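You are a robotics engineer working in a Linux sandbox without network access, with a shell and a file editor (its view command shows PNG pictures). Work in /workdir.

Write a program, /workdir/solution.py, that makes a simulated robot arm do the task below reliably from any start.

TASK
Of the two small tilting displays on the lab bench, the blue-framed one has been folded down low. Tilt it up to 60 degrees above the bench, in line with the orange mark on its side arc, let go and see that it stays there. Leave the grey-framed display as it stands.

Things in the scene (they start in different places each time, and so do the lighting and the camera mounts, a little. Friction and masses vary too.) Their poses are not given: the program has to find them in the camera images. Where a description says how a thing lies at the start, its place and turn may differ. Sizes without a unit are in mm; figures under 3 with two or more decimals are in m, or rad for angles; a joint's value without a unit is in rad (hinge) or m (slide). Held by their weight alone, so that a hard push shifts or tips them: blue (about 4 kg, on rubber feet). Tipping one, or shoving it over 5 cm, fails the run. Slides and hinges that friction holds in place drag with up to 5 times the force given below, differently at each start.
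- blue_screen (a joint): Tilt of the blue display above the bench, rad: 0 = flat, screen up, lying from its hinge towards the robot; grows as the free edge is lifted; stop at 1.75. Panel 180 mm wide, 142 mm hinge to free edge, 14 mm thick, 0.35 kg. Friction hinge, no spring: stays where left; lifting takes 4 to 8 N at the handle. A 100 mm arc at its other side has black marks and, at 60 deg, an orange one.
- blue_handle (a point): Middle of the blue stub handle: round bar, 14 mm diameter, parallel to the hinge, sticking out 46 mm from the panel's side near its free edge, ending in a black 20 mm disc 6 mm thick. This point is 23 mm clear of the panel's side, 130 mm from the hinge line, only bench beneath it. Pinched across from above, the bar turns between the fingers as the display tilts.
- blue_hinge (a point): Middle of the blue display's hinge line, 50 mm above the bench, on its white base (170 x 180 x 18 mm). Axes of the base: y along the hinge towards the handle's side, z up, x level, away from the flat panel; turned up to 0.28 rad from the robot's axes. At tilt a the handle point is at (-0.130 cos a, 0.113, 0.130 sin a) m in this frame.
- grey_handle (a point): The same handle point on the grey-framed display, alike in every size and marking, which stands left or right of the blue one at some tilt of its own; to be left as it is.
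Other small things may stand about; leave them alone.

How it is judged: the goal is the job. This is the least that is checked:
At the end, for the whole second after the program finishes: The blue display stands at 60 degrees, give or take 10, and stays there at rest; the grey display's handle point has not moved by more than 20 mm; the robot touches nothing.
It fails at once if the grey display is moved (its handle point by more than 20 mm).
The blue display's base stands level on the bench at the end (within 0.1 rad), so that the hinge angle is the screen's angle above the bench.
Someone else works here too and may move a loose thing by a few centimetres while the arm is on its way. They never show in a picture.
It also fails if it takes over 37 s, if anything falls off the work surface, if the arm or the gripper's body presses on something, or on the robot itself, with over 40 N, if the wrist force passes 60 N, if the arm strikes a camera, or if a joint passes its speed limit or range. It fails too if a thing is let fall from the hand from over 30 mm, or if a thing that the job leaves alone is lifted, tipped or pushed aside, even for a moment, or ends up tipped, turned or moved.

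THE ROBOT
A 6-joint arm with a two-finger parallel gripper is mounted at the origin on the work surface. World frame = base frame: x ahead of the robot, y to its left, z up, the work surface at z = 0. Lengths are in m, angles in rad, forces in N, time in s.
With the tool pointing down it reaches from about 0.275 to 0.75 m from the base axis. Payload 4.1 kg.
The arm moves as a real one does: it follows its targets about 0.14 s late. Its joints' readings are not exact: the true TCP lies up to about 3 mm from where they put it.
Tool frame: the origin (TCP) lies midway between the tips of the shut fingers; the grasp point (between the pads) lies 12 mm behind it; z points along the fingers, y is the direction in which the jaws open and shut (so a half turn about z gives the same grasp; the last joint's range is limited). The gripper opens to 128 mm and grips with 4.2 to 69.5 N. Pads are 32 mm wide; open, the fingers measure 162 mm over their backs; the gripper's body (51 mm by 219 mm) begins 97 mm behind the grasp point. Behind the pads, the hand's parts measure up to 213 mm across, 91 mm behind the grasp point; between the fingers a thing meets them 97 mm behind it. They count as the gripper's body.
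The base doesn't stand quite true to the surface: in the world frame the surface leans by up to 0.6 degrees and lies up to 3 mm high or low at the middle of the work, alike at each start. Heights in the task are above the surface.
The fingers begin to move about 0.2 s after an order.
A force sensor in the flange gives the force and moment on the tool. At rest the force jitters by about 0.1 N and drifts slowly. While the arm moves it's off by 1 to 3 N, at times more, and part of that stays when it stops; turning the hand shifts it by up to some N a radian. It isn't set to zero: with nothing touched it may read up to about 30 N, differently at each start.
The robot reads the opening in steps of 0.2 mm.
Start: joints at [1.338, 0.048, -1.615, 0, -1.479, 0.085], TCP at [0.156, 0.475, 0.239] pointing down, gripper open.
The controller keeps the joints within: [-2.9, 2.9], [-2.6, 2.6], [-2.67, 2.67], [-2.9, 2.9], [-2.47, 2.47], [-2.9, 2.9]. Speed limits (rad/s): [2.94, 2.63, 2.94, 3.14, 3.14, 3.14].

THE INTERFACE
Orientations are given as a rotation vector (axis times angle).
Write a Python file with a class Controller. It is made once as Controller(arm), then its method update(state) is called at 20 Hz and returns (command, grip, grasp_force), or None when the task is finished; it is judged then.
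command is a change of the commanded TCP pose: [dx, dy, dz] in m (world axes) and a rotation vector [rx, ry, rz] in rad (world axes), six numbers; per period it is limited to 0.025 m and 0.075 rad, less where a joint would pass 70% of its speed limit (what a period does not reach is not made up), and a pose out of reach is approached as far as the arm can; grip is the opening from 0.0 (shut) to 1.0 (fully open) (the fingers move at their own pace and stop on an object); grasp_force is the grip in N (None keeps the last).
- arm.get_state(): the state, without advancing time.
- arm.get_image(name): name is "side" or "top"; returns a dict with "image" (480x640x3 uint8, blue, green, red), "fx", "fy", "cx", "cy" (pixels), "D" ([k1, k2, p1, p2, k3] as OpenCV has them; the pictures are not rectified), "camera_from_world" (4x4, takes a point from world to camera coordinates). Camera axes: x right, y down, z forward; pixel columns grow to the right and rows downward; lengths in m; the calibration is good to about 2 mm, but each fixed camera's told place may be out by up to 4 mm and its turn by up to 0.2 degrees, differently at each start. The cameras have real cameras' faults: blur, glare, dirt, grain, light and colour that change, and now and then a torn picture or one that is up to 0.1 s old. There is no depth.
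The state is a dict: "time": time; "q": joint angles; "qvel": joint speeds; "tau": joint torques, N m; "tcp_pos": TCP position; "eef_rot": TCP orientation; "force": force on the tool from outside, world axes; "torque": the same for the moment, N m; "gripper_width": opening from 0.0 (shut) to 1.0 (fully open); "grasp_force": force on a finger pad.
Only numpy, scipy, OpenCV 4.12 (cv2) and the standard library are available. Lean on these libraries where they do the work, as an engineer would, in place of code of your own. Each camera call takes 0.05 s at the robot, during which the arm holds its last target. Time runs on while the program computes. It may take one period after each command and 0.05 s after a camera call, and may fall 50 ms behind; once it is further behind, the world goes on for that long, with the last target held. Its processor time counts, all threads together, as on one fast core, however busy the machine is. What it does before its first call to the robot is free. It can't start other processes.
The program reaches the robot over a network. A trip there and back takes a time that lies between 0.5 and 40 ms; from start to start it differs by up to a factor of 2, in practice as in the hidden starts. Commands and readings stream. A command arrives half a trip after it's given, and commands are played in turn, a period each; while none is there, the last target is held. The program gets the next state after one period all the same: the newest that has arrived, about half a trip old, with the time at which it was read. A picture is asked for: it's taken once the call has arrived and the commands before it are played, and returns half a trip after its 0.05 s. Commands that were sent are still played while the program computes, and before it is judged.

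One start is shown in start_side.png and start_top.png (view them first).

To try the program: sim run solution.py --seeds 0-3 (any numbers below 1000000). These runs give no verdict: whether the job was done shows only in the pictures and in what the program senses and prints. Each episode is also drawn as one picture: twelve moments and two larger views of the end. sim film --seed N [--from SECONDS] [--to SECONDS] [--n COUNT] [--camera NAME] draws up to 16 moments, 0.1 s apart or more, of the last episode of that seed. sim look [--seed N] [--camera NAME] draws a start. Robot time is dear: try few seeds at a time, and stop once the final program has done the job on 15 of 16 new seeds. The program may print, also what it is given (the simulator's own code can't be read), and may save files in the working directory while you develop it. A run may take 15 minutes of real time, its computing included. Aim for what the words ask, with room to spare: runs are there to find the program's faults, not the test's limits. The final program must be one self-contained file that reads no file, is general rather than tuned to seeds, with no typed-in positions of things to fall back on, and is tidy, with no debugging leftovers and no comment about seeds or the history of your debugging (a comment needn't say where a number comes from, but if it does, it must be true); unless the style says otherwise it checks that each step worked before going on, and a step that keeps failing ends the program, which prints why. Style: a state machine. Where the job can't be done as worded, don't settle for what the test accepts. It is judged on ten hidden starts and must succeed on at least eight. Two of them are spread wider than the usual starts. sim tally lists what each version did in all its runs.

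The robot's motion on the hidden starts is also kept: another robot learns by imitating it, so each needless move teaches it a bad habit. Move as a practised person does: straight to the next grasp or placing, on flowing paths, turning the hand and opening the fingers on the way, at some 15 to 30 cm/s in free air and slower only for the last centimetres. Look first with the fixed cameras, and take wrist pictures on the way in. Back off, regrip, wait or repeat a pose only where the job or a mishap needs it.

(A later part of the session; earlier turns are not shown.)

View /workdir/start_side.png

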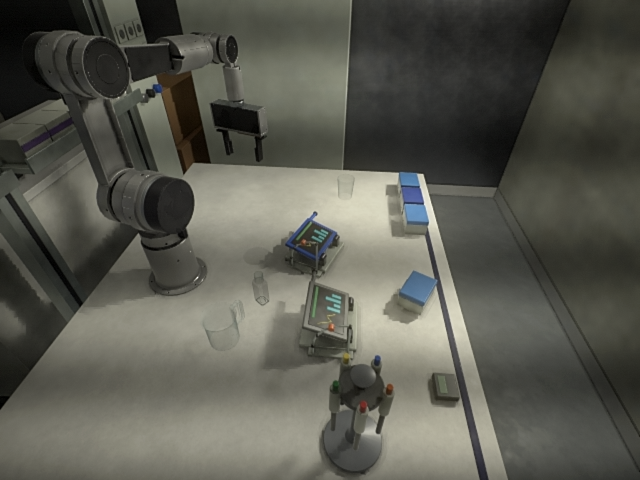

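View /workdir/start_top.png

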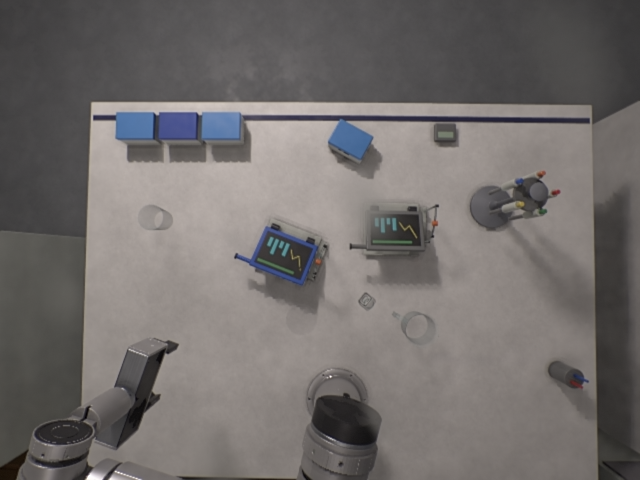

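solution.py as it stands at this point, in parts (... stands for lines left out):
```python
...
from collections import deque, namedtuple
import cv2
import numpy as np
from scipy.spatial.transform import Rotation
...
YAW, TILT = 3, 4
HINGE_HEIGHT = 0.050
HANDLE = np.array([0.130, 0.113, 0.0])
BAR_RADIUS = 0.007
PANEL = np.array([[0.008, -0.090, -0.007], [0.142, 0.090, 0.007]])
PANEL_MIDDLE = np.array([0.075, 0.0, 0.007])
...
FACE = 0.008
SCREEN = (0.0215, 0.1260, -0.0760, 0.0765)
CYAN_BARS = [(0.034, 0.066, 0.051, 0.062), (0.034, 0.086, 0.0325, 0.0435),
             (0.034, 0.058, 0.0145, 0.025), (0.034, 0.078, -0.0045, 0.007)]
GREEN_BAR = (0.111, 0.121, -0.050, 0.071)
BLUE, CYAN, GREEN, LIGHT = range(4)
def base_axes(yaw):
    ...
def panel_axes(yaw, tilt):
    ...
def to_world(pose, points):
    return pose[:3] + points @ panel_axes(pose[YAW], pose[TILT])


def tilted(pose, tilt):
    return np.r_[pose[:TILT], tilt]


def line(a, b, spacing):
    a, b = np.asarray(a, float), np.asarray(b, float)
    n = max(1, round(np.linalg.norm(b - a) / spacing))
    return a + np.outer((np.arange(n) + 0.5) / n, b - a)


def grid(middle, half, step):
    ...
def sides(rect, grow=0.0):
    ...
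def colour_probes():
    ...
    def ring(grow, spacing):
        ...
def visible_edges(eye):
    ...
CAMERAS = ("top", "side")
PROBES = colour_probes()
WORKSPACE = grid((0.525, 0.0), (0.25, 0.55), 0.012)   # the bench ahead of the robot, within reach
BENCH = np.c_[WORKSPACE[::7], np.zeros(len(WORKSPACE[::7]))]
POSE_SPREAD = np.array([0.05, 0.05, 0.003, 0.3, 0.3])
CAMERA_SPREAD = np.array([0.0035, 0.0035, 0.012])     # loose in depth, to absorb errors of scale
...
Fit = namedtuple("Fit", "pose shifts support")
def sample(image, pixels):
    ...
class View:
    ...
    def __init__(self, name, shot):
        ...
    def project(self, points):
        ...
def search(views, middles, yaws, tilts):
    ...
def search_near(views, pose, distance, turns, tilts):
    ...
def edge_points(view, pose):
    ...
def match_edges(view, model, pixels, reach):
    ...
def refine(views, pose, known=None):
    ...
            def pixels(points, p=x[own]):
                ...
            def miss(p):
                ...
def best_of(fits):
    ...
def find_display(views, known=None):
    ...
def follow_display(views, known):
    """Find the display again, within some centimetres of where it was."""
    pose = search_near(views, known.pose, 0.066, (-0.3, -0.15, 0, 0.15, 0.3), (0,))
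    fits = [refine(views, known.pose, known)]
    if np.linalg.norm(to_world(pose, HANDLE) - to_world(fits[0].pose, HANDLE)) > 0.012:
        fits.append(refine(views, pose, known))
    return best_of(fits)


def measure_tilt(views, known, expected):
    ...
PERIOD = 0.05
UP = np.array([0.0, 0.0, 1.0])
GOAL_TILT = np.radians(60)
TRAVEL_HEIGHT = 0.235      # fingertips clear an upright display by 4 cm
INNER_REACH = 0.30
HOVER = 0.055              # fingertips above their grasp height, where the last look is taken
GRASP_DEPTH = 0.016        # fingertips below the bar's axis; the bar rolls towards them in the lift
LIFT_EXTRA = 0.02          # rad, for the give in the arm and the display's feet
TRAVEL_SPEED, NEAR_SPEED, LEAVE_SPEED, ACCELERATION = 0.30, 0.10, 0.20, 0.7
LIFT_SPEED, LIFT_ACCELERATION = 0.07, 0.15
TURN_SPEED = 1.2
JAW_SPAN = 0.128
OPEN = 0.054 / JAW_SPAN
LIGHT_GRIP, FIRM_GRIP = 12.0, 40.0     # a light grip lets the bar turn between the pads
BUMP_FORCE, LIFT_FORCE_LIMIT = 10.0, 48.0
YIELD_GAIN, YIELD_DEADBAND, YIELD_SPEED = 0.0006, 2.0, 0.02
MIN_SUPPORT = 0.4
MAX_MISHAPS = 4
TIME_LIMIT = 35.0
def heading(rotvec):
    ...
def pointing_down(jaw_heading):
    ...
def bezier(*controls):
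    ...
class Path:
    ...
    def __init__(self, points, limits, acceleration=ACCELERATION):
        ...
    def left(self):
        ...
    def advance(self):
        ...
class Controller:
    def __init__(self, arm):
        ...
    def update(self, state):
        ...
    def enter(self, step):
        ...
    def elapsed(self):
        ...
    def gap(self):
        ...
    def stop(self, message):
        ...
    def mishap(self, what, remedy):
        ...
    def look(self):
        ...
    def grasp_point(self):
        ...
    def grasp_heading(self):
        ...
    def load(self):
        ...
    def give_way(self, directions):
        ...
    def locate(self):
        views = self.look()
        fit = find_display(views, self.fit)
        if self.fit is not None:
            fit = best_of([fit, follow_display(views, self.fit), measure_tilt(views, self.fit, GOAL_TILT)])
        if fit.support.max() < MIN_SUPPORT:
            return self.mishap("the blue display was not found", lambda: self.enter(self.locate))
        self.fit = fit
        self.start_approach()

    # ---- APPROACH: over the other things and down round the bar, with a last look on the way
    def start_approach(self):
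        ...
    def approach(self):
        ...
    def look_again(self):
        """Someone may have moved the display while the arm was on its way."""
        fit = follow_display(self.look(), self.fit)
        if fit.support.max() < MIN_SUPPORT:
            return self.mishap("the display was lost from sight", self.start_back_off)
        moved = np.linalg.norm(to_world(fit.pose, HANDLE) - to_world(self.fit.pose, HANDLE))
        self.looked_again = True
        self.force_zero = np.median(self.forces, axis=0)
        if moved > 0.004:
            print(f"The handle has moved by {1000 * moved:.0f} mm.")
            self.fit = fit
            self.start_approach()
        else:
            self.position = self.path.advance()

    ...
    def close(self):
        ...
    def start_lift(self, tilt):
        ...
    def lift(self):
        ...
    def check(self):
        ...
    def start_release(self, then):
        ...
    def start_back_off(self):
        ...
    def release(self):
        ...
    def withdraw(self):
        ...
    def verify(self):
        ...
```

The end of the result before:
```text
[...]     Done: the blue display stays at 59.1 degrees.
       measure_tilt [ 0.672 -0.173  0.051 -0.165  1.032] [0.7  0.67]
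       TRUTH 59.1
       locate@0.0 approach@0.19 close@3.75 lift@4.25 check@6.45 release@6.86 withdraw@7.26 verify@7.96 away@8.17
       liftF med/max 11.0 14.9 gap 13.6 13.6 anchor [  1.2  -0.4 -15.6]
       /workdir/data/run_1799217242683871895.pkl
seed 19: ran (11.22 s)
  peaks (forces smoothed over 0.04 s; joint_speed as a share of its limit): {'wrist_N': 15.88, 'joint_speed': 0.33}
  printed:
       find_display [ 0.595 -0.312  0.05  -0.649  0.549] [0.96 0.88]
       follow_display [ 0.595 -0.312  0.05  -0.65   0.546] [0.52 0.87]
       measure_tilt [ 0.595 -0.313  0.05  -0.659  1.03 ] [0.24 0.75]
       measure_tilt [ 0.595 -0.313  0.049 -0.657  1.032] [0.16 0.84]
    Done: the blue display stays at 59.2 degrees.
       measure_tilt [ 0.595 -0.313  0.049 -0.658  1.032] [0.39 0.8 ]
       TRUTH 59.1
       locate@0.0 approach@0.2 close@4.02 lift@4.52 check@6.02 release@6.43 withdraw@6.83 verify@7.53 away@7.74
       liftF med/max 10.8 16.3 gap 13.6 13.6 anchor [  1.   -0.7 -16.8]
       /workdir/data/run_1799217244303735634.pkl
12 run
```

```bash
cd /workdir; cat > off.py <<'E'
import pickle,glob,time
from solution import *
rng=np.random.default_rng(0);bad=n=0
for f in sorted(glob.glob('data/run*')):
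    d=pickle.load(open(f,'rb'));I=d['imgs'];F=[Fit(*x[1]) for x in d['fits']]
    mk=lambda k:[View(x[2],x[3]) for x in I[2*k:2*k+2]]
    V=mk(1);e=[]
    for t in range(12):
        a=rng.uniform(0,6.3);p=F[0].pose+np.r_[rng.uniform(.01,.055)*np.array([np.cos(a),np.sin(a)]),0,rng.uniform(-.25,.25),0]
        g=follow_display(V,F[0]._replace(pose=p));e.append(np.linalg.norm(to_world(g.pose,HANDLE)-to_world(F[0].pose,HANDLE))*1e3)
    g=find_display(V,F[0]);e2=np.linalg.norm(to_world(g.pose,HANDLE)-to_world(F[0].pose,HANDLE))*1e3
    V=mk(2);e3=[measure_tilt(V,F[0],x).pose[TILT]-F[2].pose[TILT] for x in(.3,.7,.9,1.2)]
    wrong=max(r.support.max() for r in [refine(V,tilted(F[0].pose,x),F[0]) for x in np.arange(.1,1.6,.1)] if abs(r.pose[TILT]-F[2].pose[TILT])>.06)
    # smudge / tear in the first look
    es=[]
    for t in range(4):
        S=[dict(x[3]) for x in I[:2]];c=t%2;v=View(I[c][2],S[c]);u=v.project(to_world(F[0].pose,PANEL_MIDDLE)[None])[0];im=S[c]['image'].astype(float)
        if t<2:
            Y,X=np.mgrid[:480,:640];w=.9*np.exp(-((X-u[0])**2+(Y-u[1])**2)/2/35**2)[...,None];im=im*(1-w)+w*np.median(im[200:350,250:400],(0,1))+rng.normal(0,2,im.shape)
        else: im[int(u[1]):]=np.roll(im[int(u[1]):],8,1)
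        S[c]['image']=im.clip(0,255).astype(np.uint8);g=find_display([View(a,b) for a,b in zip(CAMERAS,S)])
        es.append((round(np.linalg.norm(to_world(g.pose,HANDLE)-to_world(F[0].pose,HANDLE))*1e3,1).item(),g.support.min().round(2).item()))
    print(F[0].pose[[1,3]].round(2),'follow',np.sort(e)[-2:].round(1),'find %.1f'%e2,'tilt',np.round(e3,2),'wrong %.2f'%wrong,es)
E
OMP_NUM_THREADS=1 python3 off.py
```

```text
[-0.31  0.09] follow [1.4 4.6] find 0.9 tilt [0. 0. 0. 0.] wrong 0.33 [(1.8, 0.23), (0.5, 0.33), (2.6, 0.75), (0.8, 0.64)]
[ 0.06 -0.72] follow [0.8 1.3] find 0.1 tilt [ 0.  0. -0.  0.] wrong 0.78 [(1.8, 0.24), (0.5, 0.12), (4.5, 0.53), (0.9, 0.53)]
[ 0.22 -0.09] follow [ 0.3 11. ] find 0.2 tilt [0. 0. 0. 0.] wrong 0.22 [(2.2, 0.1), (0.8, 0.1), (2.2, 0.56), (1.4, 0.38)]
[-0.25  0.45] follow [1.  5.6] find 0.8 tilt [0. 0. 0. 0.] wrong 0.30 [(0.5, 0.28), (0.7, 0.31), (15.6, 0.54), (2.8, 0.6)]
[-0.31  0.09] follow [1.1 1.2] find 0.2 tilt [0. 0. 0. 0.] wrong 0.23 [(1.5, 0.24), (0.4, 0.34), (2.6, 0.75), (0.8, 0.64)]
[ 0.22 -0.09] follow [0.3 0.4] find 0.3 tilt [0. 0. 0. 0.] wrong 0.16 [(2.6, 0.11), (0.9, 0.1), (2.2, 0.56), (1.4, 0.38)]
[ 0.06 -0.72] follow [0.3 5.3] find 0.2 tilt [-0.   -0.   -0.01 -0.  ] wrong 0.54 [(1.9, 0.25), (0.6, 0.13), (4.5, 0.53), (0.9, 0.53)]
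[-0.25  0.45] follow [0.7 0.8] find 0.7 tilt [0. 0. 0. 0.] wrong 0.29 [(0.6, 0.29), (0.6, 0.33), (15.6, 0.54), (2.8, 0.6)]
[-0.13 -0.31] follow [2.1 5.9] find 0.2 tilt [0. 0. 0. 0.] wrong 0.33 [(1.4, 0.22), (0.9, 0.2), (8.4, 0.64), (0.3, 0.58)]
[0.24 0.16] follow [0.6 0.6] find 0.5 tilt [0. 0. 0. 0.] wrong 0.28 [(1.9, 0.28), (0.7, 0.12), (3.8, 0.62), (2.0, 0.31)]
[0.26 0.18] follow [0.7 0.8] find 0.7 tilt [0. 0. 0. 0.] wrong 0.22 [(2.0, 0.22), (0.6, 0.04), (18.6, 0.62), (2.3, 0.33)]
[ 0.11 -0.68] follow [1.2 2.3] find 0.6 tilt [0.   0.   0.   0.01] wrong 0.59 [(4.0, 0.16), (1.9, 0.12), (22.6, 0.49), (1.9, 0.52)]
[ 0.14 -0.13] follow [0.3 0.9] find 0.2 tilt [0. 0. 0. 0.] wrong 0.23 [(1.2, 0.25), (1.6, 0.08), (4.9, 0.64), (0.4, 0.43)]
[-0.07 -0.  ] follow [ 1.4 15.6] find 0.8 tilt [0.01 0.01 0.01 0.01] wrong 0.27 [(1.0, 0.27), (1.4, 0.11), (0.7, 0.74), (0.3, 0.48)]
[-0.13  0.04] follow [0.7 5. ] find 0.4 tilt [-0. -0. -0. -0.] wrong 0.29 [(0.4, 0.36), (1.3, 0.19), (1.1, 0.71), (0.5, 0.44)]
[-0.12  0.01] follow [0.2 0.2] find 0.2 tilt [0. 0. 0. 0.] wrong 0.27 [(1.0, 0.26), (1.5, 0.23), (0.3, 0.7), (0.2, 0.52)]
[ 0.15 -0.12] follow [0.3 0.5] find 0.2 tilt [-0. -0. -0. -0.] wrong 0.39 [(1.1, 0.3), (1.4, 0.08), (4.4, 0.63), (1.2, 0.35)]
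[-0.13  0.02] follow [0.4 0.4] find 0.2 tilt [-0. -0. -0. -0.] wrong 0.27 [(1.4, 0.32), (1.2, 0.09), (0.5, 0.72), (0.5, 0.4)]
[0.16 0.2 ] follow [0.3 0.4] find 0.3 tilt [0. 0. 0. 0.] wrong 0.22 [(1.9, 0.31), (0.7, 0.07), (20.5, 0.64), (0.6, 0.52)]
[-0.18  0.04] follow [0.5 0.8] find 0.4 tilt [0. 0. 0. 0.] wrong 0.25 [(1.4, 0.32), (1.4, 0.19), (1.7, 0.67), (0.2, 0.52)]
[-0.17 -0.15] follow [ 1.7 13.1] find 0.6 tilt [0.01 0.01 0.01 0.01] wrong 0.25 [(1.1, 0.32), (0.8, 0.19), (8.5, 0.74), (2.2, 0.47)]
[-0.31 -0.65] follow [0.5 0.6] find 0.5 tilt [0.   0.   0.   0.01] wrong 0.35 [(2.1, 0.17), (0.3, 0.21), (15.0, 0.43), (0.8, 0.6)]
```

```bash
cd /workdir; cat > tear.py <<'E'
import pickle,glob,cv2,numpy as np
T=[]
for k,f in enumerate(sorted(glob.glob('data/cap*'))):
    I=pickle.load(open(f,'rb'))['imgs']
    for c in(0,1):
        a,b=[cv2.GaussianBlur(cv2.cvtColor(I[c+j][1]['image'],6).astype(np.float32),(0,0),1.2) for j in(0,2)]
        d=np.abs(a-b*a.mean()/b.mean());r=(d>12).sum(1)
        if r.sum()>100: print(k,c,r.sum(),np.flatnonzero(r>2)[[0,-1]]);T.append(np.hstack([I[c][1]['image'],I[c+2][1]['image']]))
if T: cv2.imwrite('/tmp/t.png',np.vstack(T[:3]))
E
python3 tear.py
python3 - <<'E'
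s=open('/workdir/solution.py').read()
def R(a,b):
    global s
    assert s.count(a)==1,a
    s=s.replace(a,b)
R('''def line(a''','''def handle_distance(pose, other):
    return np.linalg.norm(to_world(pose, HANDLE) - to_world(other, HANDLE))


def line(a''')
R('''    fits = [refine(views, known.pose, known)]
    if np.linalg.norm(to_world(pose, HANDLE) - to_world(fits[0].pose, HANDLE)) > 0.012:
        fits.append(refine(views, pose, known))
    return best_of(fits)
''','''    fit = refine(views, known.pose, known)
    if handle_distance(fit.pose, known.pose) < 0.003 and handle_distance(pose, known.pose) < 0.012:
        return fit
    return refine(views, best_of([fit, refine(views, pose, known)]).pose, known)
''')
R("np.linalg.norm(to_world(fit.pose, HANDLE) - to_world(self.fit.pose, HANDLE))","handle_distance(fit.pose, self.fit.pose)")
R('''        self.fit = fit
        self.start_approach()

    # ---- APPROACH''','''        # A second pair of pictures must agree, in case one was torn.
        if handle_distance(refine(self.look(), fit.pose, self.fit).pose, fit.pose) > 0.003:
            return self.mishap("two looks at the display disagree", lambda: self.enter(self.locate))
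        self.fit = fit
        self.start_approach()

    # ---- APPROACH''')
open('/workdir/solution.py','w').write(s)
E
OMP_NUM_THREADS=1 python3 off.py | cut -c1-50
cat > fault_tail.py <<'E'

_D=Controller
class Controller(_D):
    # fault injection: believe the display is elsewhere (A: first look only, B: last look too)
    n=0
    def start_approach(s):
        if s.n==0:
            k=int(abs(s.state['force'][0])*1000)%4 if MODE=='B' else 0
            off=np.array(OFF[k])@base_axes(s.fit.pose[YAW]); print('   inject',OFF[k])
            s.fit=s.fit._replace(pose=s.fit.pose+np.r_[off,0,0])
        s.n+=1; super().start_approach()
    def look_again(s):
        if MODE=='B' and s.n==1:
            s.looked_again=True; s.force_zero=np.median(s.forces,axis=0); return
        super().look_again()
E
(cat solution.py devtail.py fault_tail.py; echo "MODE='A';OFF=[(.03,-.025,0)]") > fa.py
(cat solution.py devtail.py fault_tail.py; echo "MODE='B';OFF=[(.0,-.025,0),(.03,0,0),(-.035,.01,0),(-.01,.04,0)]") > fb.py
sim run fa.py --seeds 30-31 | grep -v drawn; sim run fb.py --seeds 32-36 | grep -v drawn
```

```text
4 0 12025 [118 479]
8 0 42733 [ 51 479]
8 1 223910 [  5 479]
11 0 69629 [154 475]
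12 1 112369 [  0 479]
14 0 208279 [  0 479]
17 0 7919 [178 450]
20 0 242493 [  0 479]
22 0 214843 [  0 479]
[-0.31  0.09] follow [0.8 0.9] find 0.9 tilt [0. 0
[ 0.06 -0.72] follow [0.2 0.2] find 0.1 tilt [ 0. 
[ 0.22 -0.09] follow [0.3 0.3] find 0.2 tilt [0. 0
[-0.25  0.45] follow [0.9 0.9] find 0.8 tilt [0. 0
[-0.31  0.09] follow [0.1 0.2] find 0.2 tilt [0. 0
[ 0.22 -0.09] follow [0.2 0.2] find 0.3 tilt [0. 0
[ 0.06 -0.72] follow [0.2 0.2] find 0.2 tilt [-0. 
[-0.25  0.45] follow [0.8 0.8] find 0.7 tilt [0. 0
[-0.13 -0.31] follow [0.2 0.2] find 0.2 tilt [0. 0
[0.24 0.16] follow [0.6 0.6] find 0.5 tilt [0. 0. 
[0.26 0.18] follow [0.6 0.6] find 0.7 tilt [0. 0. 
[ 0.11 -0.68] follow [0.7 0.7] find 0.6 tilt [0.  
[ 0.14 -0.13] follow [0.2 0.2] find 0.2 tilt [0. 0
[-0.07 -0.  ] follow [0.9 0.9] find 0.8 tilt [0.01
[-0.13  0.04] follow [0.3 0.3] find 0.4 tilt [-0. 
[-0.12  0.01] follow [0.2 0.2] find 0.2 tilt [0. 0
[ 0.15 -0.12] follow [0.2 0.3] find 0.2 tilt [-0. 
[-0.13  0.02] follow [0.2 0.2] find 0.2 tilt [-0. 
[0.16 0.2 ] follow [0.3 0.3] find 0.3 tilt [0. 0. 
[-0.18  0.04] follow [0.4 0.4] find 0.4 tilt [0. 0
[-0.17 -0.15] follow [0.7 0.7] find 0.6 tilt [0.01
[-0.31 -0.65] follow [0.5 0.5] find 0.5 tilt [0.  
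seed 30: ran (9.35 s)
  peaks (forces smoothed over 0.04 s; joint_speed as a share of its limit): {'wrist_N': 15.39, 'joint_speed': 0.21}
  printed:
       find_display [ 0.689  0.115  0.049 -0.24   0.395] [0.91 0.7 ]
       inject (0.03, -0.025, 0)
       follow_display [ 0.689  0.115  0.049 -0.24   0.396] [0.89 0.66]
    The handle has moved by 39 mm.
       follow_display [ 0.689  0.115  0.049 -0.239  0.396] [0.94 0.65]
       measure_tilt [ 0.691  0.114  0.049 -0.252  1.015] [0.75 0.66]
       measure_tilt [ 0.691  0.114  0.049 -0.255  1.018] [0.79 0.67]
    Done: the blue display stays at 58.3 degrees.
       locate@0.0 approach@0.39 close@4.11 lift@4.56 check@6.36 release@6.74 withdraw@7.14 verify@7.84
       liftF med/max 10.4 15.7 gap 13.8 13.6 anchor [  2.7  -0.7 -17.3]
       /workdir/data/run_1799217415144322441.pkl
seed 31: ran (10.16 s)
  peaks (forces smoothed over 0.04 s; joint_speed as a share of its limit): {'wrist_N': 14.51, 'joint_speed': 0.32}
  printed:
       find_display [ 0.691 -0.168  0.048  0.154  0.239] [0.98 0.86]
       inject (0.03, -0.025, 0)
       follow_display [ 0.691 -0.168  0.048  0.154  0.24 ] [0.37 0.83]
    The handle has moved by 39 mm.
       follow_display [ 0.691 -0.168  0.048  0.155  0.238] [0.41 0.84]
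       measure_tilt [ 0.692 -0.168  0.048  0.146  1.061] [0.27 0.48]
       measure_tilt [ 0.691 -0.167  0.048  0.153  1.063] [0.23 0.43]
    Done: the blue display stays at 60.9 degrees.
       locate@0.0 approach@0.34 close@4.69 lift@5.19 check@7.24 release@7.59 withdraw@7.99 verify@8.69
       liftF med/max 10.7 14.5 gap 13.3 13.6 anchor [  1.7   0.3 -16.7]
       /workdir/data/run_1799217416341594983.pkl
2 run
seed 32: ran (13.11 s, 0.28 s of it while the program computed)
  peaks (forces smoothed over 0.04 s; joint_speed as a share of its limit): {'wrist_N': 14.17, 'joint_speed': 0.29}
  printed:
       find_display [ 0.542 -0.227  0.05  -0.322  0.327] [0.97 0.88]
       inject (-0.035, 0.01, 0)
    Trying again: the fingers did not close on the handle.
       find_display [ 0.542 -0.227  0.05  -0.322  0.098] [0.71 0.82]
       follow_display [ 0.541 -0.227  0.05  -0.323  0.098] [0.71 0.81]
       measure_tilt [ 0.541 -0.227  0.05  -0.326  0.108] [0.72 0.8 ]
       follow_display [ 0.541 -0.227  0.05  -0.322  0.096] [0.58 0.73]
       measure_tilt [ 0.541 -0.225  0.05  -0.314  1.036] [0.19 0.63]
       measure_tilt [ 0.541 -0.225  0.05  -0.313  1.035] [0.19 0.72]
    Done: the blue display stays at 59.3 degrees.
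       locate@0.0 approach@0.64 close@3.89 release@4.44 withdraw@4.89 locate@5.59 approach@5.98 close@7.25 lift@7.75 check@10.1 release@10.52 withdraw@10.92 verify@11.62
       liftF med/max 10.7 14.2 gap 13.8 13.8 anchor [ -0.4   0.3 -12.9]
       /workdir/data/run_1799217450150934301.pkl
seed 33: ran (12.18 s, 0.29 s of it while the program computed)
  peaks (forces smoothed over 0.04 s; joint_speed as a share of its limit): {'wrist_N': 14.37, 'joint_speed': 0.34}
  printed:
       find_display [ 0.564 -0.266  0.049 -0.029  0.346] [0.96 0.83]
       inject (0.0, -0.025, 0)
    Trying again: a finger met something on the way down.
       find_display [ 0.564 -0.267  0.049 -0.028  0.195] [0.17 0.89]
       follow_display [ 0.564 -0.267  0.049 -0.028  0.195] [0.17 0.89]
       measure_tilt [ 0.564 -0.267  0.049 -0.028  0.206] [0.17 0.87]
       follow_display [ 0.564 -0.266  0.049 -0.029  0.188] [0.43 0.8 ]
       measure_tilt [ 0.566 -0.267  0.049 -0.04   1.013] [0.17 0.33]
       measure_tilt [ 0.566 -0.267  0.049 -0.038  1.014] [0.17 0.5 ]
    Done: the blue display stays at 58.1 degrees.
       locate@0.0 approach@0.46 release@4.01 withdraw@4.06 locate@4.76 approach@5.31 close@6.57 lift@7.07 check@9.22 release@9.62 withdraw@10.02 verify@10.72
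       liftF med/max 11.2 14.6 gap 13.8 13.6 anchor [  2.4   5.2 -16.1]
       /workdir/data/run_1799217448462751280.pkl
seed 34: ran (10.61 s, 0.16 s of it while the program computed)
  peaks (forces smoothed over 0.04 s; joint_speed as a share of its limit): {'wrist_N': 24.98, 'joint_speed': 0.29}
  printed:
       find_display [ 0.59   0.099  0.05  -0.005  0.577] [0.98 0.77]
       inject (0.03, 0, 0)
    Trying again: a finger met something on the way down.
       find_display [ 0.593  0.098  0.05  -0.021  0.418] [0.98 0.77]
       follow_display [ 0.593  0.097  0.05  -0.021  0.418] [0.98 0.78]
       measure_tilt [ 0.593  0.098  0.05  -0.021  0.416] [0.98 0.77]
       follow_display [ 0.593  0.098  0.05  -0.02   0.417] [0.97 0.75]
       measure_tilt [ 0.595  0.096  0.05  -0.041  1.012] [0.53 0.41]
       measure_tilt [ 0.595  0.097  0.05  -0.036  1.018] [0.55 0.49]
    Done: the blue display stays at 58.3 degrees.
       locate@0.0 approach@0.44 release@2.99 withdraw@3.04 locate@3.74 approach@4.17 close@5.43 lift@5.93 check@7.68 release@8.04 withdraw@8.44 verify@9.14
       liftF med/max 10.5 13.5 gap 13.8 13.6 anchor [  1.9   5.1 -17. ]
       /workdir/data/run_1799217446313121999.pkl
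seed 35: ran (12.3 s, 0.6 s of it while the program computed)
  peaks (forces smoothed over 0.04 s; joint_speed as a share of its limit): {'wrist_N': 27.27, 'joint_speed': 0.39}
  printed:
       find_display [ 0.623 -0.287  0.048  0.359  0.55 ] [0.92 0.74]
       inject (0.03, 0, 0)
    Trying again: a finger met something on the way down.
       find_display [ 0.626 -0.287  0.048  0.342  0.371] [0.08 0.81]
       follow_display [ 0.626 -0.287  0.048  0.342  0.37 ] [0.08 0.8 ]
       measure_tilt [ 0.641 -0.291  0.048  0.346  0.064] [0.04 0.3 ]
       follow_display [ 0.626 -0.287  0.048  0.341  0.373] [0.25 0.81]
       measure_tilt [ 0.629 -0.286  0.048  0.333  1.018] [0.11 0.43]
       measure_tilt [ 0.63  -0.286  0.048  0.345  1.012] [0.03 0.55]
    Done: the blue display stays at 58.0 degrees.
       locate@0.0 approach@0.83 release@4.48 withdraw@4.53 locate@5.23 approach@5.72 close@7.03 lift@7.53 check@9.32 release@9.73 withdraw@10.13 verify@10.83
       liftF med/max 10.8 13.7 gap 13.6 13.6 anchor [  0.    4.5 -16.4]
       /workdir/data/run_1799217449170173949.pkl
seed 36: ran (12.37 s, 0.07 s of it while the program computed)
  peaks (forces smoothed over 0.04 s; joint_speed as a share of its limit): {'wrist_N': 12.23, 'joint_speed': 0.22}
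  printed:
       find_display [ 0.554  0.083  0.051 -0.513  0.185] [0.99 0.6 ]
       inject (0.0, -0.025, 0)
    Trying again: the fingers did not close on the handle.
       find_display [ 0.554  0.082  0.051 -0.513  0.015] [0.95 0.76]
       follow_display [ 0.554  0.082  0.051 -0.514  0.014] [0.95 0.77]
       measure_tilt [ 0.554  0.082  0.051 -0.513  0.015] [0.93 0.77]
       follow_display [ 0.554  0.082  0.051 -0.514  0.017] [0.97 0.73]
       measure_tilt [ 0.555  0.08   0.051 -0.538  0.988] [0.69 0.7 ]
       measure_tilt [ 0.555  0.08   0.051 -0.535  0.979] [0.75 0.78]
    Done: the blue display stays at 56.1 degrees.
       locate@0.0 approach@0.38 close@3.03 release@3.58 withdraw@4.03 locate@4.73 approach@5.21 close@6.44 lift@6.89 check@9.39 release@9.78 withdraw@10.18 verify@10.88
       liftF med/max 10.7 12.3 gap 13.8 13.8 anchor [  1.5  -0.1 -15.9]
       /workdir/data/run_1799217467764737920.pkl
5 run
```

View /tmp/t.png

```bash
cd /workdir; cat > path.py <<'E'
import pickle,sys,numpy as np
d=pickle.load(open(sys.argv[1],'rb'));L=d['log']
for a,b in zip(L,L[1:]):
    s,t=a[1],b[1];print(b[0][:5],round(t['time'],2),t['tcp_pos'].round(3),'v %.2f'%(np.linalg.norm(t['tcp_pos']-s['tcp_pos'])/max(t['time']-s['time'],1e-3)),round(t['gripper_width']*128),t['force'].round(1))
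E
python3 path.py data/run_1799217223922259952.pkl | head -135 | awk 'NR%2==0'; sed -n '/^# -* motion/,$p' solution.py
```

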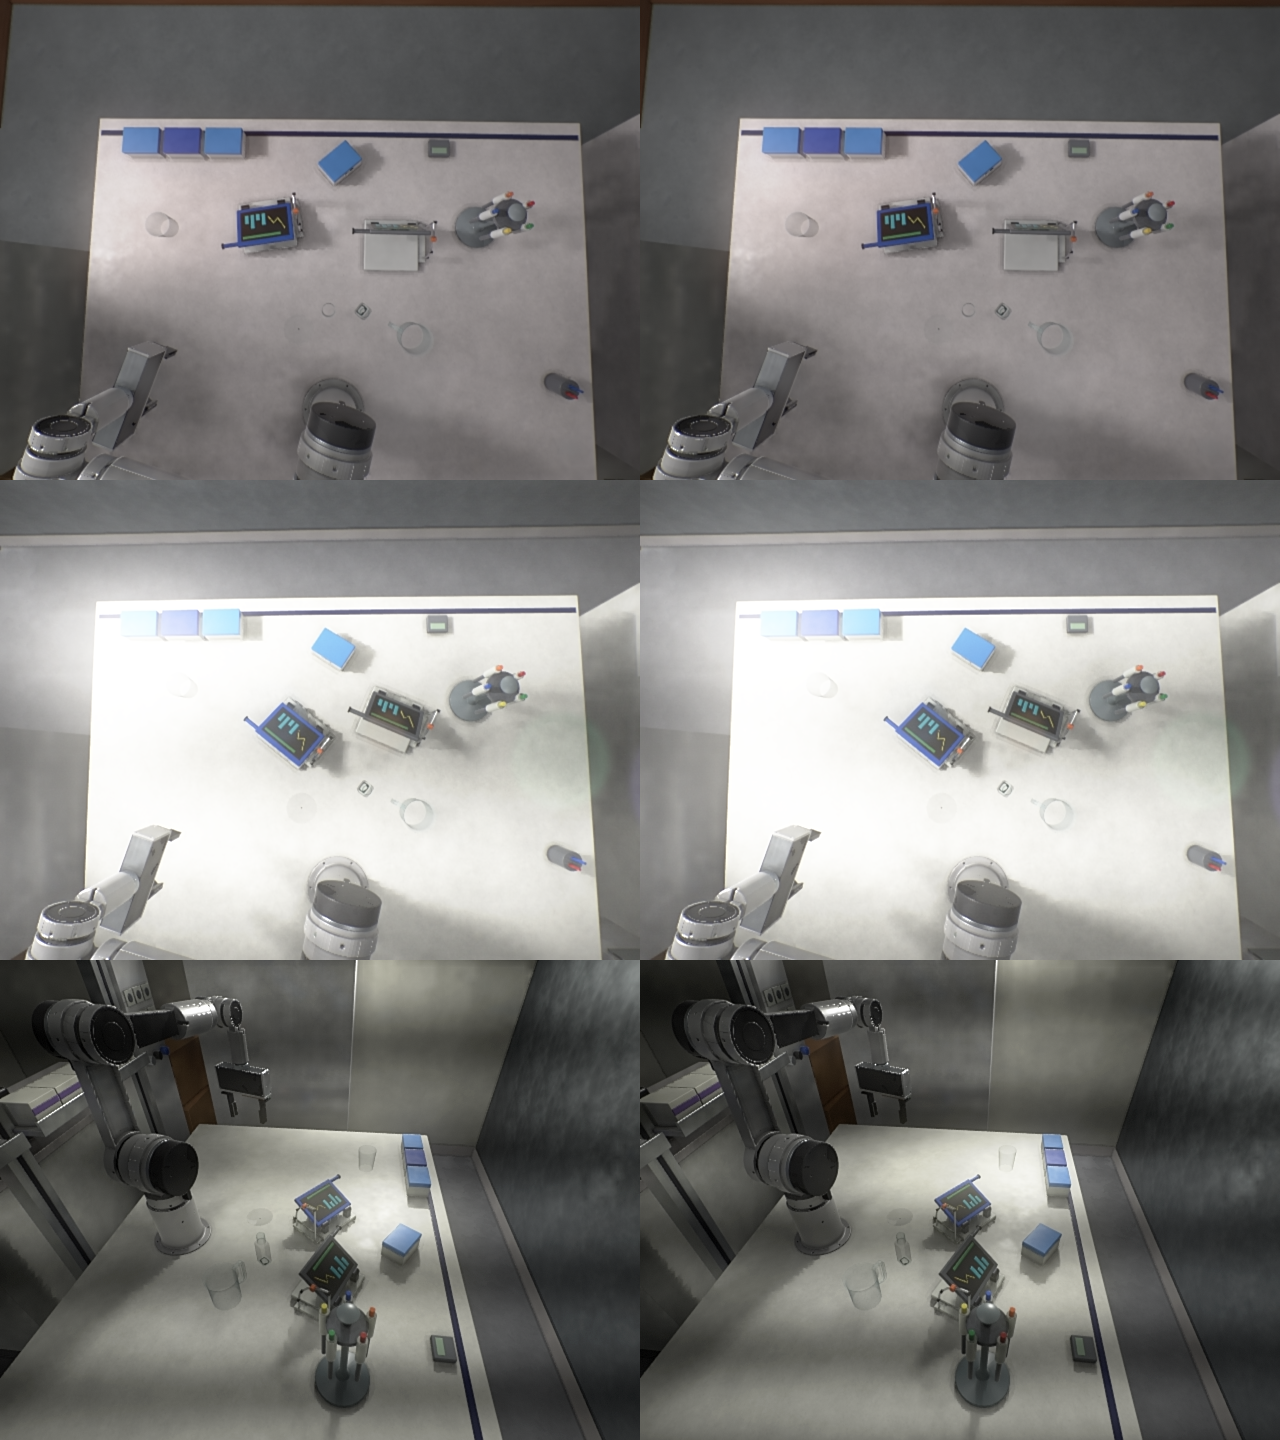

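```text
appro 0.24 [0.156 0.475 0.238] v 0.00 128 [-4.1 35.7 10.2]
appro 0.34 [0.156 0.475 0.239] v 0.01 128 [-3.8 35.9 10. ]
appro 0.44 [0.159 0.471 0.239] v 0.07 119 [-4.  36.7 10. ]
appro 0.54 [0.166 0.46  0.238] v 0.14 100 [-3.6 37.1  9.6]
appro 0.64 [0.177 0.444 0.238] v 0.22 79 [-4.  36.3 10.2]
appro 0.74 [0.192 0.423 0.238] v 0.27 59 [-3.6 36.  10. ]
appro 0.84 [0.208 0.398 0.238] v 0.30 55 [-2.4 35.3 10.5]
appro 0.94 [0.225 0.373 0.239] v 0.30 54 [-4.3 34.4 10.5]
appro 1.04 [0.242 0.349 0.238] v 0.30 54 [-2.8 36.  10.6]
appro 1.14 [0.259 0.324 0.238] v 0.30 54 [-2.5 35.8 10.3]
appro 1.24 [0.276 0.299 0.238] v 0.30 54 [-3.7 35.8  9.3]
appro 1.34 [0.292 0.274 0.238] v 0.30 54 [-4.8 36.1  9.8]
appro 1.44 [0.309 0.25  0.238] v 0.30 54 [-3.6 35.7  9.7]
appro 1.54 [0.326 0.225 0.238] v 0.30 54 [-3.7 34.5 10.4]
appro 1.64 [0.342 0.2   0.237] v 0.30 54 [-3.4 35.5 10.3]
appro 1.74 [0.359 0.174 0.237] v 0.30 54 [-3.3 34.8 10.6]
appro 1.84 [0.375 0.15  0.237] v 0.30 54 [-4.7 34.8 11.3]
appro 1.94 [0.392 0.125 0.237] v 0.30 54 [-4.5 33.8 10.1]
appro 2.04 [0.409 0.1   0.236] v 0.30 54 [-3.2 34.5  9.9]
appro 2.14 [0.426 0.076 0.234] v 0.30 54 [-2.7 34.4  9.9]
appro 2.24 [0.443 0.052 0.229] v 0.30 54 [-3.4 33.8 10.4]
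appro 2.34 [0.458 0.03  0.22 ] v 0.27 54 [-3.2 33.5 10.2]
appro 2.44 [0.469 0.012 0.207] v 0.24 54 [-3.4 33.3 10.6]
appro 2.54 [0.477 0.001 0.192] v 0.20 54 [-3.5 34.  10.4]
appro 2.64 [ 0.48  -0.005  0.176] v 0.16 54 [-3.3 33.6  9.9]
appro 2.89 [ 0.48  -0.006  0.156] v 0.02 54 [-3.7 34.8 11. ]
appro 2.99 [ 0.484 -0.005  0.154] v 0.05 54 [-3.1 34.2 11.1]
appro 3.09 [ 0.484 -0.005  0.145] v 0.11 54 [-3.9 34.6 10.8]
appro 3.19 [ 0.482 -0.005  0.132] v 0.13 54 [-3.8 34.   9.9]
appro 3.29 [ 0.481 -0.005  0.121] v 0.11 54 [-3.9 33.8  9.8]
close 3.39 [ 0.481 -0.005  0.112] v 0.08 54 [-3.4 34.2  9.4]
close 3.49 [ 0.481 -0.005  0.106] v 0.04 54 [-3.9 34.7  9.8]
close 3.59 [ 0.481 -0.005  0.105] v 0.01 52 [-3.  34.6 10.6]
close 3.69 [ 0.482 -0.005  0.105] v 0.00 36 [-3.6 34.3 10.2]
close 3.79 [ 0.483 -0.005  0.106] v 0.02 16 [14.8 30.2 -0.1]
lift 3.89 [ 0.483 -0.005  0.106] v 0.00 14 [-0.8 33.4  6.2]
lift 3.99 [ 0.483 -0.005  0.106] v 0.00 14 [-0.8 32.5  2.3]
lift 4.09 [ 0.483 -0.005  0.106] v 0.00 14 [-0.2 31.5 -3.2]
lift 4.19 [ 0.483 -0.005  0.107] v 0.01 14 [-0.9 34.  -4.7]
lift 4.29 [ 0.485 -0.005  0.109] v 0.03 14 [-4.4 34.4 -2.6]
lift 4.39 [ 0.488 -0.005  0.113] v 0.05 14 [-9.8 35.   2.3]
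lift 4.49 [ 0.492 -0.005  0.118] v 0.07 14 [-10.7  36.1   2.4]
lift 4.59 [ 0.497 -0.005  0.123] v 0.07 14 [-11.2  36.4   3.4]
lift 4.69 [ 0.502 -0.005  0.128] v 0.07 14 [-11.6  36.6   3.5]
lift 4.79 [ 0.507 -0.005  0.132] v 0.07 14 [-12.1  36.7   3.7]
lift 4.89 [ 0.512 -0.005  0.136] v 0.06 14 [-11.6  36.9   4.1]
lift 4.99 [ 0.516 -0.005  0.139] v 0.05 14 [-12.6  36.2   4.8]
lift 5.09 [ 0.52  -0.004  0.142] v 0.04 14 [-12.3  35.3   6. ]
lift 5.19 [ 0.523 -0.004  0.143] v 0.03 14 [-13.2  35.9   7. ]
check 5.29 [ 0.525 -0.004  0.145] v 0.03 14 [-13.9  36.    7.7]
check 5.39 [ 0.527 -0.004  0.146] v 0.02 14 [-14.2  35.2   8.7]
relea 5.65 [ 0.528 -0.004  0.147] v 0.00 14 [-13.9  35.5   8.3]
relea 5.75 [ 0.528 -0.004  0.146] v 0.00 14 [-14.   35.4   8.5]
relea 5.85 [ 0.528 -0.004  0.147] v 0.01 15 [-4.7 35.   9.9]
relea 5.95 [ 0.53  -0.004  0.147] v 0.01 32 [-4.  34.7 10.3]
withd 6.05 [ 0.53  -0.004  0.147] v 0.00 49 [-3.9 34.6 10.2]
withd 6.15 [ 0.53  -0.005  0.147] v 0.00 53 [-3.9 34.8  9.9]
withd 6.25 [ 0.529 -0.005  0.148] v 0.03 54 [-3.7 34.6  9.5]
withd 6.35 [ 0.527 -0.005  0.156] v 0.10 54 [-3.6 34.1  8.5]
withd 6.45 [ 0.528 -0.005  0.172] v 0.18 54 [-3.1 34.1  9.6]
withd 6.55 [ 0.531 -0.005  0.19 ] v 0.18 54 [-2.5 34.3 10.3]
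withd 6.65 [ 0.531 -0.005  0.204] v 0.13 54 [-3.4 34.3 10.4]
verif 6.75 [ 0.531 -0.005  0.212] v 0.07 54 [-3.7 34.2 10.6]
away 7.0 [ 0.529 -0.005  0.216] v 0.00 54 [-3.4 34.3  9.7]
away 7.1 [ 0.528 -0.005  0.216] v 0.01 54 [-3.2 34.4  8.9]
away 7.2 [ 0.527 -0.005  0.22 ] v 0.06 54 [-3.5 34.3  8.9]
away 7.3 [ 0.527 -0.005  0.232] v 0.14 54 [-3.1 34.1  9.3]
# ------------------------------------------------------------------ motion
PERIOD = 0.05
UP = np.array([0.0, 0.0, 1.0])
GOAL_TILT = np.radians(60)
TRAVEL_HEIGHT = 0.235      # fingertips clear an upright display by 4 cm
INNER_REACH = 0.30
HOVER = 0.055              # fingertips above their grasp height, where the last look is taken
GRASP_DEPTH = 0.016        # fingertips below the bar's axis; the bar rolls towards them in the lift
LIFT_EXTRA = 0.02          # rad, for the give in the arm and the display's feet
TRAVEL_SPEED, NEAR_SPEED, LEAVE_SPEED, ACCELERATION = 0.30, 0.10, 0.20, 0.7
LIFT_SPEED, LIFT_ACCELERATION = 0.07, 0.15
TURN_SPEED = 1.2
JAW_SPAN = 0.128
OPEN = 0.054 / JAW_SPAN
LIGHT_GRIP, FIRM_GRIP = 12.0, 40.0     # a light grip lets the bar turn between the pads
BUMP_FORCE, LIFT_FORCE_LIMIT = 10.0, 48.0
YIELD_GAIN, YIELD_DEADBAND, YIELD_SPEED = 0.0006, 2.0, 0.02
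MIN_SUPPORT = 0.4
MAX_MISHAPS = 4
TIME_LIMIT = 35.0


def heading(rotvec):
    """The direction, about the vertical, in which the jaws open."""
    jaws = Rotation.from_rotvec(rotvec).as_matrix()[:, 1]
    return np.arctan2(jaws[1], jaws[0])


def pointing_down(jaw_heading):
    return Rotation.from_euler("z", jaw_heading) * Rotation.from_matrix([[0, 1, 0], [1, 0, 0], [0, 0, -1]])


def bezier(*controls):
    t = np.linspace(0, 1, 40)[:, None]
    while len(controls) > 1:
        controls = [(1 - t) * a + t * b for a, b in zip(controls, controls[1:])]
    return controls[0]


class Path:
    """A polyline, run through within its speed limits, with gentle starts and stops."""

    def __init__(self, points, limits, acceleration=ACCELERATION):
        self.points, self.acceleration = points, acceleration
        self.speed = self.done = 0.0
        steps = np.linalg.norm(np.diff(points, axis=0), axis=1)
        self.lengths = np.r_[0, np.cumsum(steps)]
        self.limits = np.broadcast_to(limits, len(points)).copy()
        self.limits[-1] = 0.01
        for k in reversed(range(len(steps))):
            self.limits[k] = min(self.limits[k], np.sqrt(self.limits[k + 1] ** 2 + acceleration * steps[k]))

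    @property
    def left(self):
        return self.lengths[-1] - self.done

    def advance(self):
        limit = np.interp(self.done, self.lengths, self.limits)
        self.speed = min(self.speed + self.acceleration * PERIOD, limit)
        self.done = min(self.done + self.speed * PERIOD, self.lengths[-1])
        return np.array([np.interp(self.done, self.lengths, column) for column in self.points.T])


class Controller:
    def __init__(self, arm):
        self.arm = arm
        self.state = arm.get_state()
        self.position = np.array(self.state["tcp_pos"])                 # commanded pose
        self.rotation = Rotation.from_rotvec(self.state["eef_rot"])
        self.heading = heading(self.state["eef_rot"])
        self.grip = self.state["gripper_width"]
        self.forces = deque(maxlen=8)
        self.fit = None
        self.squeeze = LIGHT_GRIP
        self.outward = 0.0                                              # grasp offset along the bar
        self.mishaps = 0
        self.enter(self.locate)

    def update(self, state):
        self.state = state
        self.forces.append(np.array(state["force"]))
        if state["time"] > TIME_LIMIT:
            self.stop("Giving up: out of time.")
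        position = self.position.copy()
        if self.step is not None:
            self.step()
        if self.step is None:
            return None
        rotation, self.rotation = self.rotation, pointing_down(self.heading)
        command = np.r_[self.position - position, (self.rotation * rotation.inv()).as_rotvec()]
        return command, self.grip, self.squeeze

    # ---- helpers
    def enter(self, step):
        self.step, self.entered = step, self.state["time"]

    @property
    def elapsed(self):
        return self.state["time"] - self.entered

    @property
    def gap(self):
        return self.state["gripper_width"] * JAW_SPAN

    def stop(self, message):
        print(message)
        self.step = None

    def mishap(self, what, remedy):
        """Count a failed step; start its remedy, or end the program after too many."""
        self.mishaps += 1
        if self.mishaps > MAX_MISHAPS:
            self.stop(f"Giving up: {what}.")
        else:
            print(f"Trying again: {what}.")
            remedy()

    def look(self):
        shots = [self.arm.get_image(name) for name in CAMERAS]
        return [View(name, shot) for name, shot in zip(CAMERAS, shots)]

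    def grasp_point(self):
        return to_world(self.fit.pose, HANDLE + (0, self.outward, 0)) - GRASP_DEPTH * UP

    def grasp_heading(self):
        """Jaws across the bar: the nearer of the two ways round that the last joint can reach."""
        x, y, _ = self.grasp_point()
        swing = np.arctan2(y, x) - self.state["q"][0]
        turns = (self.fit.pose[YAW] - self.heading) % np.pi + np.array([0, -np.pi])
        last_joint = self.state["q"][5] + swing - turns
        return self.heading + turns[np.argmin(np.abs(turns) + 10 * (np.abs(last_joint) > 2.6))]

    def load(self):
        return self.forces[-1] - self.force_zero

    def give_way(self, directions):
        """One period's step that relieves the force along the given unit vectors."""
        force = directions @ self.load()
        excess = force - np.clip(force, -YIELD_DEADBAND, YIELD_DEADBAND)
        return np.clip(YIELD_GAIN * excess, -YIELD_SPEED, YIELD_SPEED) @ directions * PERIOD

    # ---- LOCATE
    def locate(self):
        views = self.look()
        fit = find_display(views, self.fit)
        if self.fit is not None:
            fit = best_of([fit, follow_display(views, self.fit), measure_tilt(views, self.fit, GOAL_TILT)])
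        if fit.support.max() < MIN_SUPPORT:
            return self.mishap("the blue display was not found", lambda: self.enter(self.locate))
        # A second pair of pictures must agree, in case one was torn.
        if handle_distance(refine(self.look(), fit.pose, self.fit).pose, fit.pose) > 0.003:
            return self.mishap("two looks at the display disagree", lambda: self.enter(self.locate))
        self.fit = fit
        self.start_approach()

    # ---- APPROACH: over the other things and down round the bar, with a last look on the way
    def start_approach(self):
        start, goal = self.position, self.grasp_point()
        hover = goal + HOVER * UP
        distance = np.linalg.norm((goal - start)[:2])
        height = max(TRAVEL_HEIGHT, hover[2]) if distance > 0.1 else max(start[2], hover[2])
        corner = np.r_[goal[:2], height]
        bend = corner + (start - corner) * min(1.0, 0.15 / max(distance, 1e-6))
        over = np.vstack([bezier(start, bend), bezier(bend, corner, hover)])
        radius = np.linalg.norm(over[:, :2], axis=1, keepdims=True)
        over[:, :2] *= np.maximum(1, min(INNER_REACH, np.linalg.norm(goal[:2])) / radius)
        down = bezier(hover, goal)
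        self.turn = (self.heading, self.grasp_heading())
        turn_limit = TURN_SPEED * max(distance, 0.02) / (1.5 * abs(self.turn[1] - self.turn[0]) + 1e-6)
        limits = np.r_[np.full(len(over), min(TRAVEL_SPEED, turn_limit)), np.full(len(down), NEAR_SPEED)]
        self.path = Path(np.vstack([over, down]), limits)
        self.grip = OPEN
        self.looked_again = False
        self.enter(self.approach)

    def approach(self):
        if self.path.left < HOVER and not self.looked_again:
            return self.look_again()
        if self.looked_again and self.forces[-1][2] - self.force_zero[2] > BUMP_FORCE:
            self.outward = 0.005
            return self.mishap("a finger met something on the way down", self.start_back_off)
        self.position = self.path.advance()
        share = min(1.0, self.path.done / max(self.path.lengths[-1] - HOVER, 1e-6))
        self.heading = np.interp(share * share * (3 - 2 * share), (0, 1), self.turn)
        if self.path.left == 0:
            self.grip = 0.0
            self.enter(self.close)

    def look_again(self):
        """Someone may have moved the display while the arm was on its way."""
        fit = follow_display(self.look(), self.fit)
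        if fit.support.max() < MIN_SUPPORT:
            return self.mishap("the display was lost from sight", self.start_back_off)
        moved = handle_distance(fit.pose, self.fit.pose)
        self.looked_again = True
        self.force_zero = np.median(self.forces, axis=0)
        if moved > 0.004:
            print(f"The handle has moved by {1000 * moved:.0f} mm.")
            self.fit = fit
            self.start_approach()
        else:
            self.position = self.path.advance()

    # ---- GRIP
    def close(self):
        if self.elapsed < 0.3:
            self.force_zero = np.mean(list(self.forces)[-2:], axis=0)
            return
        self.position = self.position + self.give_way(base_axes(self.fit.pose[YAW])[:1])
        if self.gap < BAR_RADIUS or self.elapsed > 2.5:
            self.mishap("the fingers did not close on the handle", self.start_back_off)
        elif self.gap < 0.023 and self.state["grasp_force"] > 0.7 * self.squeeze:
            self.start_lift(self.fit.pose[TILT])

    # ---- LIFT: round the hinge, yielding along the panel and along the bar
    def start_lift(self, tilt):
        end = GOAL_TILT + np.copysign(LIFT_EXTRA, GOAL_TILT - tilt)
        self.path = Path(np.linspace(tilt, end, 60)[:, None] * HANDLE[0], LIFT_SPEED, LIFT_ACCELERATION)
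        self.anchor = self.position - to_world(tilted(self.fit.pose, tilt), HANDLE)
        self.enter(self.lift)

    def lift(self):
        if self.gap < BAR_RADIUS:
            self.squeeze = min(2 * self.squeeze, FIRM_GRIP)
            return self.mishap("the handle slipped from the fingers", self.start_back_off)
        if np.linalg.norm(self.load()) > LIFT_FORCE_LIMIT:
            return self.mishap("the hinge would not give", self.start_back_off)
        self.squeeze = np.clip(abs(self.load()[2]), self.squeeze, FIRM_GRIP)
        tilt = self.path.advance()[0] / HANDLE[0]
        self.anchor += self.give_way(panel_axes(self.fit.pose[YAW], tilt)[:2])
        self.position = self.anchor + to_world(tilted(self.fit.pose, tilt), HANDLE)
        if self.path.left == 0:
            self.enter(self.check)

    # ---- CHECK: measure the tilt while the handle is still held
    def check(self):
        if self.elapsed < 0.2:
            return
        fit = measure_tilt(self.look(), self.fit, GOAL_TILT)
        if fit.support.max() > MIN_SUPPORT:
            self.fit = fit
            if abs(fit.pose[TILT] - GOAL_TILT) > np.radians(3.5):
                return self.mishap(f"the display is held at {np.degrees(fit.pose[TILT]):.0f} degrees",
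                                   lambda: self.start_lift(fit.pose[TILT]))
        self.start_release(self.verify)

    # ---- RELEASE and WITHDRAW, which also serve to BACK_OFF
    def start_release(self, then):
        self.grip, self.then = OPEN, then
        self.enter(self.release)

    def start_back_off(self):
        self.start_release(self.locate)

    def release(self):
        if self.gap > 0.032:
            self.path = Path(bezier(self.position, self.position + (HOVER + 0.015) * UP), LEAVE_SPEED)
            self.enter(self.withdraw)
        elif self.elapsed > 2.0:
            self.stop("Giving up: the fingers do not open.")

    def withdraw(self):
        self.position = self.path.advance()
        if self.path.left == 0:
            self.enter(self.then)

    # ---- VERIFY: the display, left to itself, still stands at the mark
    def verify(self):
        fit = measure_tilt(self.look(), self.fit, GOAL_TILT)
        if fit.support.max() < MIN_SUPPORT:
            return self.mishap("the display's tilt could not be seen", lambda: self.enter(self.verify))
        self.fit = fit
        degrees = np.degrees(fit.pose[TILT])
        if abs(fit.pose[TILT] - GOAL_TILT) > np.radians(5):
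            self.mishap(f"the display stands at {degrees:.0f} degrees", self.start_approach)
        else:
            self.stop(f"Done: the blue display stays at {degrees:.1f} degrees.")
Exception ignored on flushing sys.stdout:
BrokenPipeError: [Errno 32] Broken pipe
```

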